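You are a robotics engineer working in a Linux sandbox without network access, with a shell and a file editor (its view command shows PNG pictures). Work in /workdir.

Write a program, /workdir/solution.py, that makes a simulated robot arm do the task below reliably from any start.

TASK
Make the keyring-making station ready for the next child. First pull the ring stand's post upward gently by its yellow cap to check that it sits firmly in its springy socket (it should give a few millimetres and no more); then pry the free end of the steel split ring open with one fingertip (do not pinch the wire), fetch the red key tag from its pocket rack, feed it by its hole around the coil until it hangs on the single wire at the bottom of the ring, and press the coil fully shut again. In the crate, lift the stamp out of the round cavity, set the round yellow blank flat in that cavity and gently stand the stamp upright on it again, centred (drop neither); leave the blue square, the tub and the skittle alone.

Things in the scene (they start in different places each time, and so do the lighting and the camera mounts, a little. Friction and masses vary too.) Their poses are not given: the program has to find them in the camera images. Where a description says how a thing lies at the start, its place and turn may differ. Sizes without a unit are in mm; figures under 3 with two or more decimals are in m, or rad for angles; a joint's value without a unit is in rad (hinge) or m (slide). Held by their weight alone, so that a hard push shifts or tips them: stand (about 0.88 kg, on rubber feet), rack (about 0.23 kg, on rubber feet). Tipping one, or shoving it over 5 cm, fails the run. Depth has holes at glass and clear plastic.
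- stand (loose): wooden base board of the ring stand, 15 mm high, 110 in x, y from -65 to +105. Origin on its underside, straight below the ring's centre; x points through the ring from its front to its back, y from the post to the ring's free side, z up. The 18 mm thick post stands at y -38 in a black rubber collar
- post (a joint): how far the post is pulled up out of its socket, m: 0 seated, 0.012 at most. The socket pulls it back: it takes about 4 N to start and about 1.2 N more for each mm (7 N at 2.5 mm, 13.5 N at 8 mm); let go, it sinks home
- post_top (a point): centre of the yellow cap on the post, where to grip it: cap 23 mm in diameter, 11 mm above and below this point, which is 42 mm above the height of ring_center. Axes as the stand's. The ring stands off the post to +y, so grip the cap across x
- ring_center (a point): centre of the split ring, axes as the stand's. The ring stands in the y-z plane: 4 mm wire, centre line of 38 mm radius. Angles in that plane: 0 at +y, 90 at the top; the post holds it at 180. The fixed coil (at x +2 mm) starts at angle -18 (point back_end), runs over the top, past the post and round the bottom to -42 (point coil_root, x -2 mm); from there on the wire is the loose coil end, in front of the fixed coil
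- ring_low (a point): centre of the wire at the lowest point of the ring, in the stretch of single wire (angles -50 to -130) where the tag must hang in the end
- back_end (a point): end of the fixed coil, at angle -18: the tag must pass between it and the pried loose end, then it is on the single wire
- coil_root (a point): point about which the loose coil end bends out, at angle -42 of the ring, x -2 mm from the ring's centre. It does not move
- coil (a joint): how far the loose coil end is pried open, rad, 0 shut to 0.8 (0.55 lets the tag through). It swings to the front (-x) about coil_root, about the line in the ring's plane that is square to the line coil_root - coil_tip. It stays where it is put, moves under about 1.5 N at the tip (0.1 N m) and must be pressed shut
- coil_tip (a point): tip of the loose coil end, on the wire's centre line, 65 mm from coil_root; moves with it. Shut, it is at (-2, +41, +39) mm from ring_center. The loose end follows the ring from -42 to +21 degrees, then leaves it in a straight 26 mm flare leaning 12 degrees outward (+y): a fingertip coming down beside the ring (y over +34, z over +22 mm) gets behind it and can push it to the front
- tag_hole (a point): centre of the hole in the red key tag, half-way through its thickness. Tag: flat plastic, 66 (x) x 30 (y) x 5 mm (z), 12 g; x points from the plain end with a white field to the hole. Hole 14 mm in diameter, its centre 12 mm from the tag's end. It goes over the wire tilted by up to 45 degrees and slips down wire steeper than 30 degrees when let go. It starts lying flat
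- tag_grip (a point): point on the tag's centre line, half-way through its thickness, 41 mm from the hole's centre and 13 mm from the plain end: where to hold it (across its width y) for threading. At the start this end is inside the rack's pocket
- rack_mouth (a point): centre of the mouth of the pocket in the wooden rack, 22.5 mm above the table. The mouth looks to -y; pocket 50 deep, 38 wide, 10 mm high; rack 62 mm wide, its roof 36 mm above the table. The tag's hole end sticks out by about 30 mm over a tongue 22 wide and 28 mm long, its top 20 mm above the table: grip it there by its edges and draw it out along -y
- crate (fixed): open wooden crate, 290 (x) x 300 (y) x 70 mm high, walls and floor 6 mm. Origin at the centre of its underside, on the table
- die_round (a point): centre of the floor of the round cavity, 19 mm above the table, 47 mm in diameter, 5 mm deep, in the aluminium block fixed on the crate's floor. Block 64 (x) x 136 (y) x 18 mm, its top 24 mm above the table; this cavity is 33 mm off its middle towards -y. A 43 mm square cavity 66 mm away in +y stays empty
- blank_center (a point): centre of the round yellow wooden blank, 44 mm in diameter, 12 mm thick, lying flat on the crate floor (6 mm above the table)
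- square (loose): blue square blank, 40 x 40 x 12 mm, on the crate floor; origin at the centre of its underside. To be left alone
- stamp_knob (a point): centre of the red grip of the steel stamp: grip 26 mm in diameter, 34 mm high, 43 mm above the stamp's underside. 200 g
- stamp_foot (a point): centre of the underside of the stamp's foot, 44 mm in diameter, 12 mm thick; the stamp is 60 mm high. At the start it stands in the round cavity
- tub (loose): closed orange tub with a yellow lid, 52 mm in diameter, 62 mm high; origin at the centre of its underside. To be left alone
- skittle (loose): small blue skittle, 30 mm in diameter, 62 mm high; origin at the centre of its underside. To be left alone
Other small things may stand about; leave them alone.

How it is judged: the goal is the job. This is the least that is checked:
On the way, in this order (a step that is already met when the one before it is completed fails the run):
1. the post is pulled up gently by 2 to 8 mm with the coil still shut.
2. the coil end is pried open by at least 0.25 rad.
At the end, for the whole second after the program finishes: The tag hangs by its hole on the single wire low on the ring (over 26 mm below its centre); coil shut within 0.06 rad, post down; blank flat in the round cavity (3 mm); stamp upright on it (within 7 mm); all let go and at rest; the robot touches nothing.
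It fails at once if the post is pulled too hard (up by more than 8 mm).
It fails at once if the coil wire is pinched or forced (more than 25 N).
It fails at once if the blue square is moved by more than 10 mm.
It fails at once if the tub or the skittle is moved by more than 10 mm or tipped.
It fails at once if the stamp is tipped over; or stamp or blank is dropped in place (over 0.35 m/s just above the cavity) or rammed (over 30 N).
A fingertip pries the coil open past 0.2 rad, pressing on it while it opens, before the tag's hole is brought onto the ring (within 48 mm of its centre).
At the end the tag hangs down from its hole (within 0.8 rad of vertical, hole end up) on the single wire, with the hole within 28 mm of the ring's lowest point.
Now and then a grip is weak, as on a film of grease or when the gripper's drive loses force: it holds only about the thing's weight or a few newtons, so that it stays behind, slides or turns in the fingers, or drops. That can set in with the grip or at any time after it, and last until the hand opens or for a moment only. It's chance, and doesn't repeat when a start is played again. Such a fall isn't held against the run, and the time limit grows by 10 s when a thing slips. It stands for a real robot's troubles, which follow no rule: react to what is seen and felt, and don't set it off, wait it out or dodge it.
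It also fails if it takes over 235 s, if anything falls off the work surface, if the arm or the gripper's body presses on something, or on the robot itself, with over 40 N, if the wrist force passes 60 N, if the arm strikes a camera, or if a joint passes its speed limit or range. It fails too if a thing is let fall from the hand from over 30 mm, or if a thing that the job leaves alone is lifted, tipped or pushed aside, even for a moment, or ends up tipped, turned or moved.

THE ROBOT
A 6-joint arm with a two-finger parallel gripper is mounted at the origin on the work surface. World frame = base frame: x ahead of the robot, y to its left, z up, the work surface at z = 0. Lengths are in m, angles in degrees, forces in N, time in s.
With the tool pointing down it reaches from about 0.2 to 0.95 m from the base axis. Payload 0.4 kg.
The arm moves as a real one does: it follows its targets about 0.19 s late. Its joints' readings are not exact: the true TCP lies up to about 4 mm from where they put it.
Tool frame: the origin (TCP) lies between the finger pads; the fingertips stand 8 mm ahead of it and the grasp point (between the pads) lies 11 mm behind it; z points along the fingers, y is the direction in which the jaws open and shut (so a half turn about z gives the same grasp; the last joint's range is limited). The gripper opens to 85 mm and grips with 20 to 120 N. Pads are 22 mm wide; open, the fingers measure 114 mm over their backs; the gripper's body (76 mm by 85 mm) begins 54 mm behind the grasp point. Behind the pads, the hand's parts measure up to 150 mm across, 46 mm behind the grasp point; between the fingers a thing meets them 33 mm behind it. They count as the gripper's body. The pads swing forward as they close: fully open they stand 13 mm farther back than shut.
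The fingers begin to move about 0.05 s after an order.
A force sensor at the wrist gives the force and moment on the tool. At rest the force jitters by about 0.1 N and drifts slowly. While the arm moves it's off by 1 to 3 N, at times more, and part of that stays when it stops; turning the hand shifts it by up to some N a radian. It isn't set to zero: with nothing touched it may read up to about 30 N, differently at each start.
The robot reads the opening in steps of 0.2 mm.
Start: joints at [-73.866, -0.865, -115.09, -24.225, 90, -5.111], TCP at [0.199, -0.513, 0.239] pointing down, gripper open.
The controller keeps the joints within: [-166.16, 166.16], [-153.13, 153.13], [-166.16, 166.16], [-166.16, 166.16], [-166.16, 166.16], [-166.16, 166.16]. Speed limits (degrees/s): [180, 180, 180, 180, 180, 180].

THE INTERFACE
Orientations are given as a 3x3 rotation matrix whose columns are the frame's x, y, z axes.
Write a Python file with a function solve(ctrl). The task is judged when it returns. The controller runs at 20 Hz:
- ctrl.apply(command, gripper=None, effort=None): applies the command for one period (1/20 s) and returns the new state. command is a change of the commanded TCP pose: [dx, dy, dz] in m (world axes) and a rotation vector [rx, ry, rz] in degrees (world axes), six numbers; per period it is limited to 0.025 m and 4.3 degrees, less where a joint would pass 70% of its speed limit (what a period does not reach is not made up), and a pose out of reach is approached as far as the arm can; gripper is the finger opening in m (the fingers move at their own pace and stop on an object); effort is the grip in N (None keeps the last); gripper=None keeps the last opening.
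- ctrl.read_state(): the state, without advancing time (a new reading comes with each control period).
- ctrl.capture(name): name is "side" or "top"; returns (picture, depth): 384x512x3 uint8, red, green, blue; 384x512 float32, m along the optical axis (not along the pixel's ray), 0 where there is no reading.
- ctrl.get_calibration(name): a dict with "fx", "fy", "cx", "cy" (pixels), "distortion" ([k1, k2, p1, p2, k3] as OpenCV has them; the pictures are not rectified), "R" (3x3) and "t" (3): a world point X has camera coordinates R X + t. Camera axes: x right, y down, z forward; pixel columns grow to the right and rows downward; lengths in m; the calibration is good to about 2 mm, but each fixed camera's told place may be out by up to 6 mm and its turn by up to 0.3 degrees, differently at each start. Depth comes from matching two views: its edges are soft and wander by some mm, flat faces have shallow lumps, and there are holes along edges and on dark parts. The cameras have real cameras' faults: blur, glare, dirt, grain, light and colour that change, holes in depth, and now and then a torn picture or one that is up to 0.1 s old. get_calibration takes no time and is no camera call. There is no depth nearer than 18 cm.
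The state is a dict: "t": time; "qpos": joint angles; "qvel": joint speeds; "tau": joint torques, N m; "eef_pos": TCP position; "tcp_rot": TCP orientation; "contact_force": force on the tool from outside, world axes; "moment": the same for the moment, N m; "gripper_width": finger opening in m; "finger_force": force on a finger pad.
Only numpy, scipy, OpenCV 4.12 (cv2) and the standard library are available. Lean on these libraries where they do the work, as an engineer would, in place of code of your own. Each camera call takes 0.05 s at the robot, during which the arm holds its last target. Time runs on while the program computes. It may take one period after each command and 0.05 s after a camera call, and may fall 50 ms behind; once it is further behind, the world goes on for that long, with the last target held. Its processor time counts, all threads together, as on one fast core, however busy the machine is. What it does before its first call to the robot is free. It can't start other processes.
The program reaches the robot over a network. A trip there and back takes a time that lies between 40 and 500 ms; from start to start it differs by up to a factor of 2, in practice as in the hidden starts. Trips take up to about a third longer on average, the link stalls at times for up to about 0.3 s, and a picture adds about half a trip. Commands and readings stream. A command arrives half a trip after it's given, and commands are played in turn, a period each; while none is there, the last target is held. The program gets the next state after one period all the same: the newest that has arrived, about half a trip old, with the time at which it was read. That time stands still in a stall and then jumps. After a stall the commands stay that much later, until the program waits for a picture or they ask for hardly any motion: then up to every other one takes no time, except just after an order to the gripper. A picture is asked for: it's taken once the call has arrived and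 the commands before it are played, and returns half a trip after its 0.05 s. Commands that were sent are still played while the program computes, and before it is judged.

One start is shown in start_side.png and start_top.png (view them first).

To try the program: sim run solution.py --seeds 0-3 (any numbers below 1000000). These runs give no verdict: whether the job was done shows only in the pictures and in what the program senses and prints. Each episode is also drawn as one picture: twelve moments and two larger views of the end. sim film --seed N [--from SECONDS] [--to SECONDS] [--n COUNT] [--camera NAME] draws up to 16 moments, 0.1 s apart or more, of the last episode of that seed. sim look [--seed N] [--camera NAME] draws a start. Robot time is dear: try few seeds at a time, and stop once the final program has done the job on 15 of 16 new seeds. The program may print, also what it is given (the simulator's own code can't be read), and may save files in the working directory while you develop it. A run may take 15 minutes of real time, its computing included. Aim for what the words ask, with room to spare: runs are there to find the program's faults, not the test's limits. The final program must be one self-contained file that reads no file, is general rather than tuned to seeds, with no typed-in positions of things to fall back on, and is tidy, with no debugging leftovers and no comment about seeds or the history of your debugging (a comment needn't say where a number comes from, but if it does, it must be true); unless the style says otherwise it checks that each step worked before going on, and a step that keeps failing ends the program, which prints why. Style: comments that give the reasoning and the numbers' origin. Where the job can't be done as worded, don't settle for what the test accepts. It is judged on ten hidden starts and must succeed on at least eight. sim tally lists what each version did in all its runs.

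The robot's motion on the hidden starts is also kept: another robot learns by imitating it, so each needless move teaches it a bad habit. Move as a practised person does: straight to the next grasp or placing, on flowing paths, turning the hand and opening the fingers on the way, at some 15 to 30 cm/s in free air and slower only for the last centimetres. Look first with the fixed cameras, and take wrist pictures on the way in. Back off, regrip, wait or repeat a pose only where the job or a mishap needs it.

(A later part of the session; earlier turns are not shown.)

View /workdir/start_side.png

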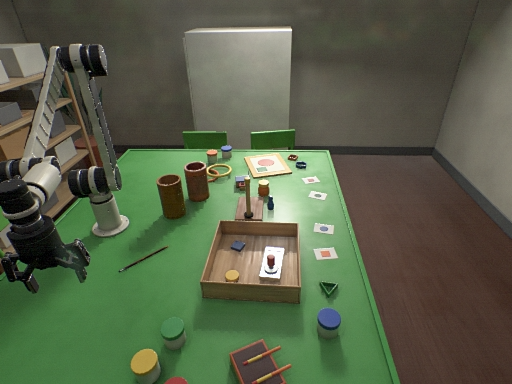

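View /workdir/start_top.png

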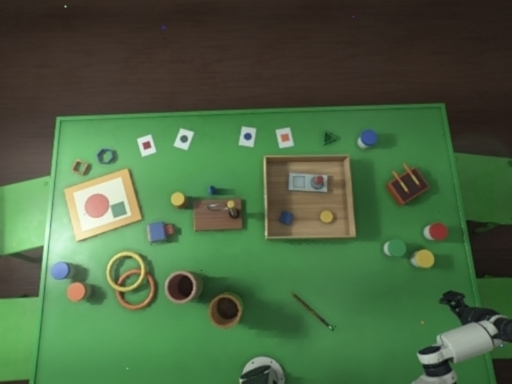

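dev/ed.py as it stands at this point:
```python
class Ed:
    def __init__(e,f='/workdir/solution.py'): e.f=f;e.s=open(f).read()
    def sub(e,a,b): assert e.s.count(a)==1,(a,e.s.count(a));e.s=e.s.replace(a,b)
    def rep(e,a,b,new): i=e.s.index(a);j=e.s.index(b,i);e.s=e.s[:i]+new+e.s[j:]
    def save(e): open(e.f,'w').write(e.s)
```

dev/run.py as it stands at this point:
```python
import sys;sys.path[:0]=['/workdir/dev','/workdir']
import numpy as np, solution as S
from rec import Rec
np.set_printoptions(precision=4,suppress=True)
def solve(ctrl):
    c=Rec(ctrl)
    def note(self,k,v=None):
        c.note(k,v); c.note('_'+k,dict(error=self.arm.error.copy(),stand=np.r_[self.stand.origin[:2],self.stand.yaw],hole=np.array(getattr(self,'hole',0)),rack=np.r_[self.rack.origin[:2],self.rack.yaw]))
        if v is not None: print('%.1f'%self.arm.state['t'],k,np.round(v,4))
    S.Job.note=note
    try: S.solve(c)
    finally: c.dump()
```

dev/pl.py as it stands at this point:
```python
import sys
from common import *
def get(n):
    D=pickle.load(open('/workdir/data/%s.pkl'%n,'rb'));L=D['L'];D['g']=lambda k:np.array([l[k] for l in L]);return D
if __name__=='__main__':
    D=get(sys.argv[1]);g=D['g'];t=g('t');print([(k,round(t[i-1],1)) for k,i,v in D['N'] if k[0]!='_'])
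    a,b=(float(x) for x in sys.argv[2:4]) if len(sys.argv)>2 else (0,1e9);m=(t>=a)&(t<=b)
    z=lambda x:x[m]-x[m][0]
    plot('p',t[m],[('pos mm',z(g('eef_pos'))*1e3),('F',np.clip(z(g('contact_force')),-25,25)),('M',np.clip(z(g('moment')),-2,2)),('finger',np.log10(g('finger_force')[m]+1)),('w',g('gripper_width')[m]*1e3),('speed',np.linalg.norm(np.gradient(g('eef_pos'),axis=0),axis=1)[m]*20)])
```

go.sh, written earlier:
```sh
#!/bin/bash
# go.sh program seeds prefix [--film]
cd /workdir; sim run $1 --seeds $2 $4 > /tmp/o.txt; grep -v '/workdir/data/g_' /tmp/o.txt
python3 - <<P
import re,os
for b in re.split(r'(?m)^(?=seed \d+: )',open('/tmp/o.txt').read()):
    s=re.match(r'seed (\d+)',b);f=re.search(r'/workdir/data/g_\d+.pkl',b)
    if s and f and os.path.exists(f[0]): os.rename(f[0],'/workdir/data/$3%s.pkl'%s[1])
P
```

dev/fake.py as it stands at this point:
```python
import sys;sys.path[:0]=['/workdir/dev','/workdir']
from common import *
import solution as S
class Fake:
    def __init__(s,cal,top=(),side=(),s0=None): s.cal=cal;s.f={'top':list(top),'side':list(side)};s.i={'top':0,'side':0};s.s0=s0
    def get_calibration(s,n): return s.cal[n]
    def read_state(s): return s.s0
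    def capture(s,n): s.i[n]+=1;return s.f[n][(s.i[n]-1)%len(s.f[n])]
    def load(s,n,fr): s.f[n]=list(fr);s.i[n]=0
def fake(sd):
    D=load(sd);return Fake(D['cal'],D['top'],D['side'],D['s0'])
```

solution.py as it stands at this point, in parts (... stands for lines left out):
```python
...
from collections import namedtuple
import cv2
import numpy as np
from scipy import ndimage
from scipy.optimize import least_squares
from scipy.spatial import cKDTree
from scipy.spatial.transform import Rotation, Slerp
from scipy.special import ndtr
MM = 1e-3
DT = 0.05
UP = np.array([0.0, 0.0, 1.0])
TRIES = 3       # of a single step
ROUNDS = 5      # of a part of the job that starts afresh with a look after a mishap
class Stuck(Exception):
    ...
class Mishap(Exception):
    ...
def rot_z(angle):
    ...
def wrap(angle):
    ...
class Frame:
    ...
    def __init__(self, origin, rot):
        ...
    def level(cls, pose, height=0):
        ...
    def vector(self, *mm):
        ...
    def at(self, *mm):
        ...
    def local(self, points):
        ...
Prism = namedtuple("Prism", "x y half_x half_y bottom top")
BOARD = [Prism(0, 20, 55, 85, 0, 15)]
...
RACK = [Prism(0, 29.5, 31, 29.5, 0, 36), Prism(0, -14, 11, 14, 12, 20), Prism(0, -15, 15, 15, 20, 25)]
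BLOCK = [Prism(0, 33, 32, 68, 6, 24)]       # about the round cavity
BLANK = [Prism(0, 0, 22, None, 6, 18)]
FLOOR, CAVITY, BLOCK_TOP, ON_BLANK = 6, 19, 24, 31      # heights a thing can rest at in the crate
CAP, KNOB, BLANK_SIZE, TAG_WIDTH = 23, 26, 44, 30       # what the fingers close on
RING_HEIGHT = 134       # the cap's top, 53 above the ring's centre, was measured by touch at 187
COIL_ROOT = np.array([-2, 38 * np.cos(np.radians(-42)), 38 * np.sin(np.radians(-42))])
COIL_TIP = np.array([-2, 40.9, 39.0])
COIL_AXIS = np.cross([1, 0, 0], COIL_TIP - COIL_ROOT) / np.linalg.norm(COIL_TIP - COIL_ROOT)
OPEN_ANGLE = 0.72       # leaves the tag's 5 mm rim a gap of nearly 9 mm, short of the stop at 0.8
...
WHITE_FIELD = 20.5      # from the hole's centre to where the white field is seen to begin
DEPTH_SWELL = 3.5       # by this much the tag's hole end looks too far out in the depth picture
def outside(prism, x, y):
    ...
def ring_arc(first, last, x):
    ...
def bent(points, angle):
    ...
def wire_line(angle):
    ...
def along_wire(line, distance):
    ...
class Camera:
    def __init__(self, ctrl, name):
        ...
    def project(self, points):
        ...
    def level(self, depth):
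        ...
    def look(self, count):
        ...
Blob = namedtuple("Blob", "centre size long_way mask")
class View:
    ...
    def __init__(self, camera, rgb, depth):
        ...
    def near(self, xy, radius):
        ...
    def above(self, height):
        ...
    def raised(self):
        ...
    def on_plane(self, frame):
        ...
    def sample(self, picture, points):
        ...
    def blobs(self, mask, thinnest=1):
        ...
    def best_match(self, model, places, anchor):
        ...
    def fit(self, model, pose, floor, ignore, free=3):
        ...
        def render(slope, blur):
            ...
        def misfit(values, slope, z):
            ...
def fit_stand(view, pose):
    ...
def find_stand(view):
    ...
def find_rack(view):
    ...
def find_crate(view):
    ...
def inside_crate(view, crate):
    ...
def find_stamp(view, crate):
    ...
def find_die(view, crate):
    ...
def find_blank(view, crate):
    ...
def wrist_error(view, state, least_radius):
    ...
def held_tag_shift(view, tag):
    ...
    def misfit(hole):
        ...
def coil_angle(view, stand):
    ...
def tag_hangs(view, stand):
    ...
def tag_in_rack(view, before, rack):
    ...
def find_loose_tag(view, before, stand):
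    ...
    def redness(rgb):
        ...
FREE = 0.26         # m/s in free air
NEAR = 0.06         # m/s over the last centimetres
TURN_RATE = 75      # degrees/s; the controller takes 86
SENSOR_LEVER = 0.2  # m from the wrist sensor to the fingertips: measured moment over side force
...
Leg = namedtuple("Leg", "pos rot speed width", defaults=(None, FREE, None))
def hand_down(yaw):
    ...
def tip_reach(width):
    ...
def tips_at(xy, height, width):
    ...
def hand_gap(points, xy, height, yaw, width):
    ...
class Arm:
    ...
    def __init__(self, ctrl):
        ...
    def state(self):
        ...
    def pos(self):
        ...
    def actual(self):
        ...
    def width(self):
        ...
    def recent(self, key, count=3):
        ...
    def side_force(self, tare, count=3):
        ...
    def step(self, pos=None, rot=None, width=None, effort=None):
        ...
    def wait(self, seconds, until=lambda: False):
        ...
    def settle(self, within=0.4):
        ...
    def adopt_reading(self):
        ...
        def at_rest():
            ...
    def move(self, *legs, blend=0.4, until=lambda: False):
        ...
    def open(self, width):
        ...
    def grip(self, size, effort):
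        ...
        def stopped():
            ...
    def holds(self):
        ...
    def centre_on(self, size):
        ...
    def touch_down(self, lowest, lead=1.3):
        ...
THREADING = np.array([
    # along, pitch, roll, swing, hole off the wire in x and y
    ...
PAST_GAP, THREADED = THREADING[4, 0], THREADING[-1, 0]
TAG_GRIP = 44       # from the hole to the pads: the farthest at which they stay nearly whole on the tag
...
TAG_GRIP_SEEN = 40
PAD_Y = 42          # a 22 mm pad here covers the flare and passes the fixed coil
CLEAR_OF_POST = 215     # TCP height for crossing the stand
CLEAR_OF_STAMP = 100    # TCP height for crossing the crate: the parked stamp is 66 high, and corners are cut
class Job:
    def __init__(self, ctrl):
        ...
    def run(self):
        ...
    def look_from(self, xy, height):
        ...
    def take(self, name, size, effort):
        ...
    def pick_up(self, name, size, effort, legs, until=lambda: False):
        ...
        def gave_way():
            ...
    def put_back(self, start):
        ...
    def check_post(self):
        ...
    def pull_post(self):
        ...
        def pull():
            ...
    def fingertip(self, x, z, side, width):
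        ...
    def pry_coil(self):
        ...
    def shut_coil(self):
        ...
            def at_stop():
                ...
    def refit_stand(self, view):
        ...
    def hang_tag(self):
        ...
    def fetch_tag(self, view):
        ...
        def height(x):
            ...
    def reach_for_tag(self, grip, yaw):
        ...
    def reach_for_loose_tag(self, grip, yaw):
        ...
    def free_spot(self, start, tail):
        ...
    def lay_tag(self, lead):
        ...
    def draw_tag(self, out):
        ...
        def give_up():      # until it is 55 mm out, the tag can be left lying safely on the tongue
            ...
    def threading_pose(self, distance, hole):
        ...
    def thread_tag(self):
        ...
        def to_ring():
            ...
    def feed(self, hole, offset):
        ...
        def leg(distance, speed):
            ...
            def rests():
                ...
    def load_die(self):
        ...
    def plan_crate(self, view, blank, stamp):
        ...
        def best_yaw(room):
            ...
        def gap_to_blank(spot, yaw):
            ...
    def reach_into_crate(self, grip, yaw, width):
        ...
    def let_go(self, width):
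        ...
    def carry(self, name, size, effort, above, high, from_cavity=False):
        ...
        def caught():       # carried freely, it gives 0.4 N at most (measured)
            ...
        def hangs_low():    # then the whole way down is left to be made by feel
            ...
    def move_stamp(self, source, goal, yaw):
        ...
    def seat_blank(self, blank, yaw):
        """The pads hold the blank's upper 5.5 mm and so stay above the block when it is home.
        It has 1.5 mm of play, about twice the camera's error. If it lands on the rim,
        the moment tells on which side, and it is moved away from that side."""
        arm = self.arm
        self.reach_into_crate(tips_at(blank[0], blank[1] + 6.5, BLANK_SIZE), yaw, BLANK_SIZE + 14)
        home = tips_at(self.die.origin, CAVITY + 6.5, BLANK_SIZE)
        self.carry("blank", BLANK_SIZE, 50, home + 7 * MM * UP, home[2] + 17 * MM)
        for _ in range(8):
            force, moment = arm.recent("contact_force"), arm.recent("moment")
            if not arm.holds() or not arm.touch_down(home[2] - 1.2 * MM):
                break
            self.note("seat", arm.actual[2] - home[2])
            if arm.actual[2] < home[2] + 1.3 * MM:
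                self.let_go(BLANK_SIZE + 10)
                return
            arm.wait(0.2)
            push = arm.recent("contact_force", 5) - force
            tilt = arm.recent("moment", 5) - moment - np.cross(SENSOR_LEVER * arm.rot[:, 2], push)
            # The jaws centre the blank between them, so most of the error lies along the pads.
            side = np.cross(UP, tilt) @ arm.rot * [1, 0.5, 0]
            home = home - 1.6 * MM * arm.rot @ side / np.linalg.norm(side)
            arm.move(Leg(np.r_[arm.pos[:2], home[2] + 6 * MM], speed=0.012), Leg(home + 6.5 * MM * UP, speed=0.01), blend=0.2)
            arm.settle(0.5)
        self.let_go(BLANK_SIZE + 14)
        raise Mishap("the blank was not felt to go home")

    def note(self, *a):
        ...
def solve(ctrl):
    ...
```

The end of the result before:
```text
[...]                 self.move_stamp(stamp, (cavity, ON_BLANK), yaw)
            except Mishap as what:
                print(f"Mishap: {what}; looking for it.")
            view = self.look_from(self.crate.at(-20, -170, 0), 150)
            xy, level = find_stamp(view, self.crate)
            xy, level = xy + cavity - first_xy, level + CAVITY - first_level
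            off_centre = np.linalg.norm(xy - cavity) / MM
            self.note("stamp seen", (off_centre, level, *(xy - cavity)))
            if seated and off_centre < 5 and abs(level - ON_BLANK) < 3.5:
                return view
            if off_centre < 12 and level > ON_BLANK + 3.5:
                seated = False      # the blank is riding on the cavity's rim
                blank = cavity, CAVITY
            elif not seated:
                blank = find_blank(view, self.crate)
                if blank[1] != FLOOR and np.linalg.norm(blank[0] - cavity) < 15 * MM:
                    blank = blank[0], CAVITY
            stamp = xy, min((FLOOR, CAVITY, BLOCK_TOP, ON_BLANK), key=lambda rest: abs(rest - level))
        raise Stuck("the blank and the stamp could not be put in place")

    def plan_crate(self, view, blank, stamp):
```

```bash
cd /workdir/dev && python3 - <<'E'
from ed import Ed
e=Ed()
e.sub('''            if not arm.holds() or not arm.touch_down(home[2] - 1.2 * MM):''','''            if not arm.holds() or not arm.touch_down(home[2] - 1.2 * MM) or arm.slipped:''')
e.save()
E
cat > runf.py <<'E'
# development only: imitates weak grips by easing the fingers, to exercise the recovery code
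import sys;sys.path[:0]=['/workdir/dev','/workdir']
import numpy as np, json, solution as S
import run as R
def solve(ctrl):
    F=json.load(open('/workdir/dev/faults.json'))   # [key, nth grip, delay, kind, duration]
    st=dict(n={},cur=None,k=0,on=False)
    grip,step,pose=S.Arm.grip,S.Arm.step,S.Job.threading_pose
    def g(a,size,effort):
        key='%d/%d'%(size,effort);st['n'][key]=st['n'].get(key,0)+1;st['cur']=None
        r=grip(a,size,effort)
        st.update(cur=next((f for f in F if f[0]==key and f[1]==st['n'][key]),None),k=0,on=False,d=-99);return r
    def p(j,d,h): st['d']=d;return pose(j,d,h)
    def s(a,pos=None,rot=None,width=None,effort=None):
        f=st['cur']
        if width is not None: st['cur']=None
        elif f:
            st['k']+=1
            if not st['on'] and (st['d']>=f[2][1] if isinstance(f[2],list) else st['k']*.05>=f[2]):
                st.update(on=True,k=0);width=a.size+f[3];print('%.1f'%a.state['t'],'INJECT',f)
            elif st['on'] and st['k']*.05>=f[4]: width=a.size-12;st['cur']=None
        step(a,pos,rot,width,effort)
    S.Arm.grip,S.Arm.step,S.Job.threading_pose=g,s,p
    try: R.solve(ctrl)
    finally: S.Arm.grip,S.Arm.step,S.Job.threading_pose=grip,step,pose
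E
echo '[["30/30",1,0.05,-0.15,99],["30/50",1,0.05,0.1,0.6],["30/50",2,1.3,3,0.3],["30/50",3,["d",30],3,0.3],["26/25",1,0.05,0.1,0.6],["44/50",1,0.05,0.1,0.7]]' > faults.json; ./go.sh dev/runf.py 10 f --film
```

```text
seed 10: ran (107.07 s, 0.7 s of it while the program computed)
  peaks (forces smoothed over 0.04 s; joint_speed as a share of its limit): {'wrist_N': 16.49, 'joint_speed': 0.61}
  printed:
    11.7 held [ 7.605   0.0013 -0.0026]
    14.8 pried 1.0058
    17.7 INJECT ['30/30', 1, 0.05, -0.15, 99]
    Mishap: the tag slipped in the fingers; looking for it.
    20.6 moved [-0.0001 -0.0004  1.0357]
    28.3 touch 0.1336
    30.0 INJECT ['30/50', 1, 0.05, 0.1, 0.6]
    The grip on the tag gave way at lift-off; gripping it anew.
    35.1 INJECT ['30/50', 2, 1.3, 3, 0.3]
    Mishap: the tag slipped out of the fingers; looking for it.
    37.6 moved [0.0005 0.0004 0.0317]
    37.6 loose [  0.519    0.1309  -0.0027 -50.      -0.8243   1.       1.    ]
    45.0 moved [-0.0005 -0.0004 -0.3013]
    45.0 tag [3.7247 0.68  ]
    49.3 INJECT ['30/50', 3, ['d', 30], 3, 0.3]
    Mishap: the tag slipped out of the fingers; looking for it.
    51.9 moved [-0.0005  0.0005 -0.129 ]
    58.1 shut [ 1.     -0.2729  1.5581]
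    58.1 plan [ -71.0714   15.6184 -105.3163    2.9867  -74.624 ]
    64.1 INJECT ['26/25', 1, 0.05, 0.1, 0.6]
    The grip on the stamp gave way at lift-off; gripping it anew.
    74.5 stood [1.     0.0011]
    77.9 INJECT ['44/50', 1, 0.05, 0.1, 0.7]
    The grip on the blank gave way at lift-off; gripping it anew.
    84.7 seat 0.0045
    87.8 seat 0.0044
    90.4 seat 0.0047
    94.9 seat -0.0001
    102.9 stood [1.     0.0003]
    104.9 stamp seen [ 2.3959 30.3337 -0.001  -0.0022]
    The station is ready.
seed 10 drawn, picture: /workdir/pics/film_36_10.png
1 run
```

View /workdir/pics/film_36_10.png

```bash
cd /workdir/dev && sim tally | tail -3; python3 pl.py f10 60 106
```

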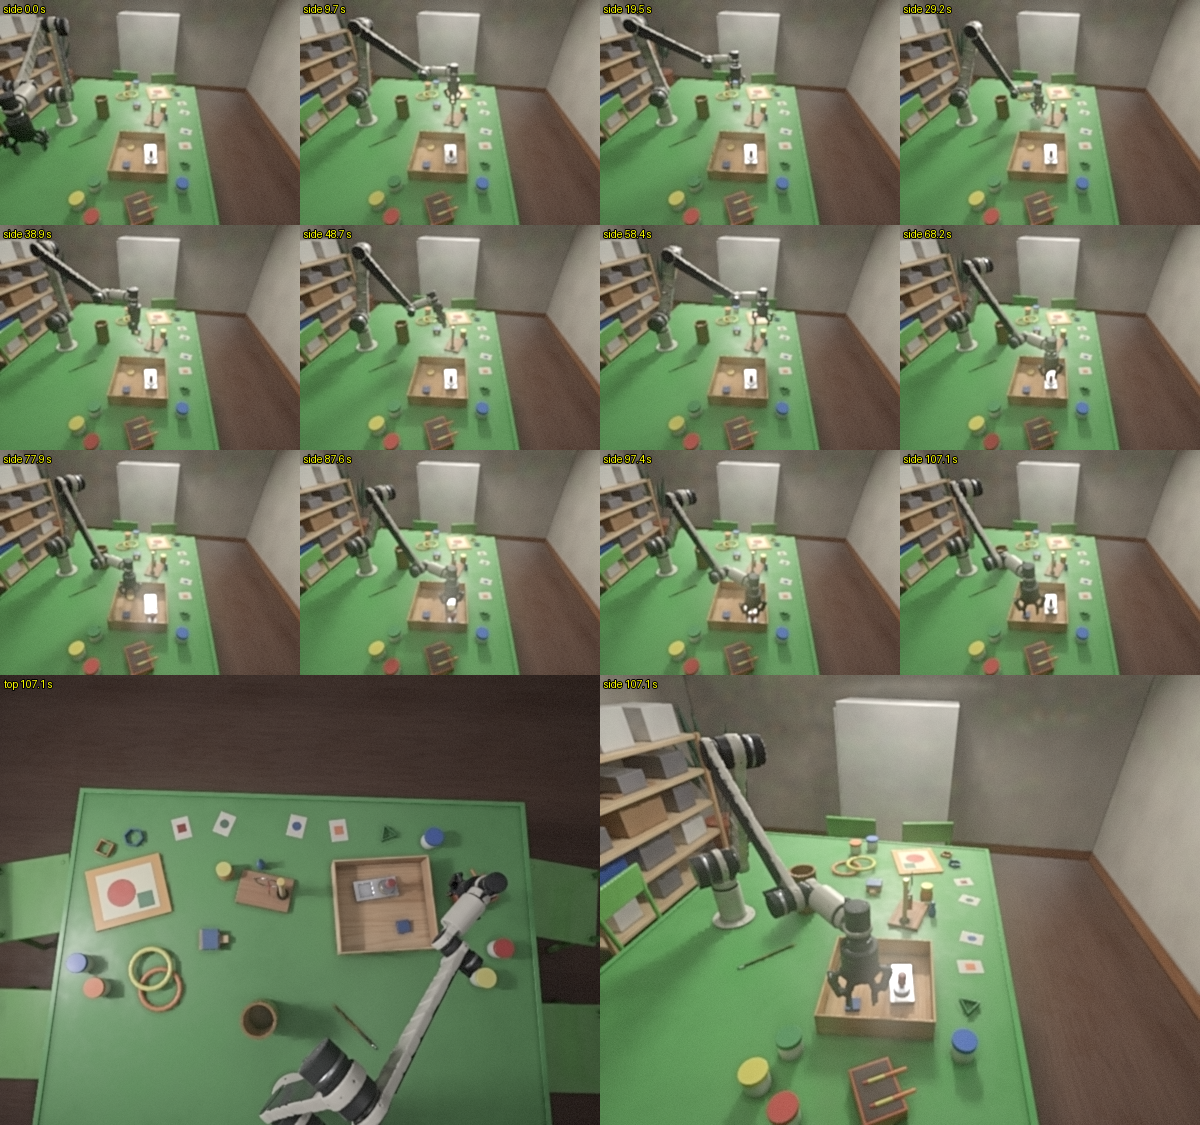

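```text
version 8, dev/run.py: 8 runs, on seeds 6-9; peak wrist force 15 N, highest fall 1 mm, largest shift of a thing to be left alone 0 mm
version 9, dev/runf.py: 1 runs, on seeds 10; peak wrist force 16 N, highest fall 70 mm, largest shift of a thing to be left alone 0 mm
The program as it stands hasn't run.
[('held', np.float64(11.7)), ('pried', np.float64(14.8)), ('moved', np.float64(20.6)), ('touch', np.float64(28.3)), ('moved', np.float64(37.6)), ('loose', np.float64(37.6)), ('moved', np.float64(45.0)), ('tag', np.float64(45.0)), ('moved', np.float64(51.9)), ('shut', np.float64(58.1)), ('plan', np.float64(58.1)), ('stood', np.float64(74.5)), ('seat', np.float64(84.7)), ('seat', np.float64(87.8)), ('seat', np.float64(90.4)), ('seat', np.float64(94.9)), ('stood', np.float64(102.9)), ('stamp seen', np.float64(104.9))]
```

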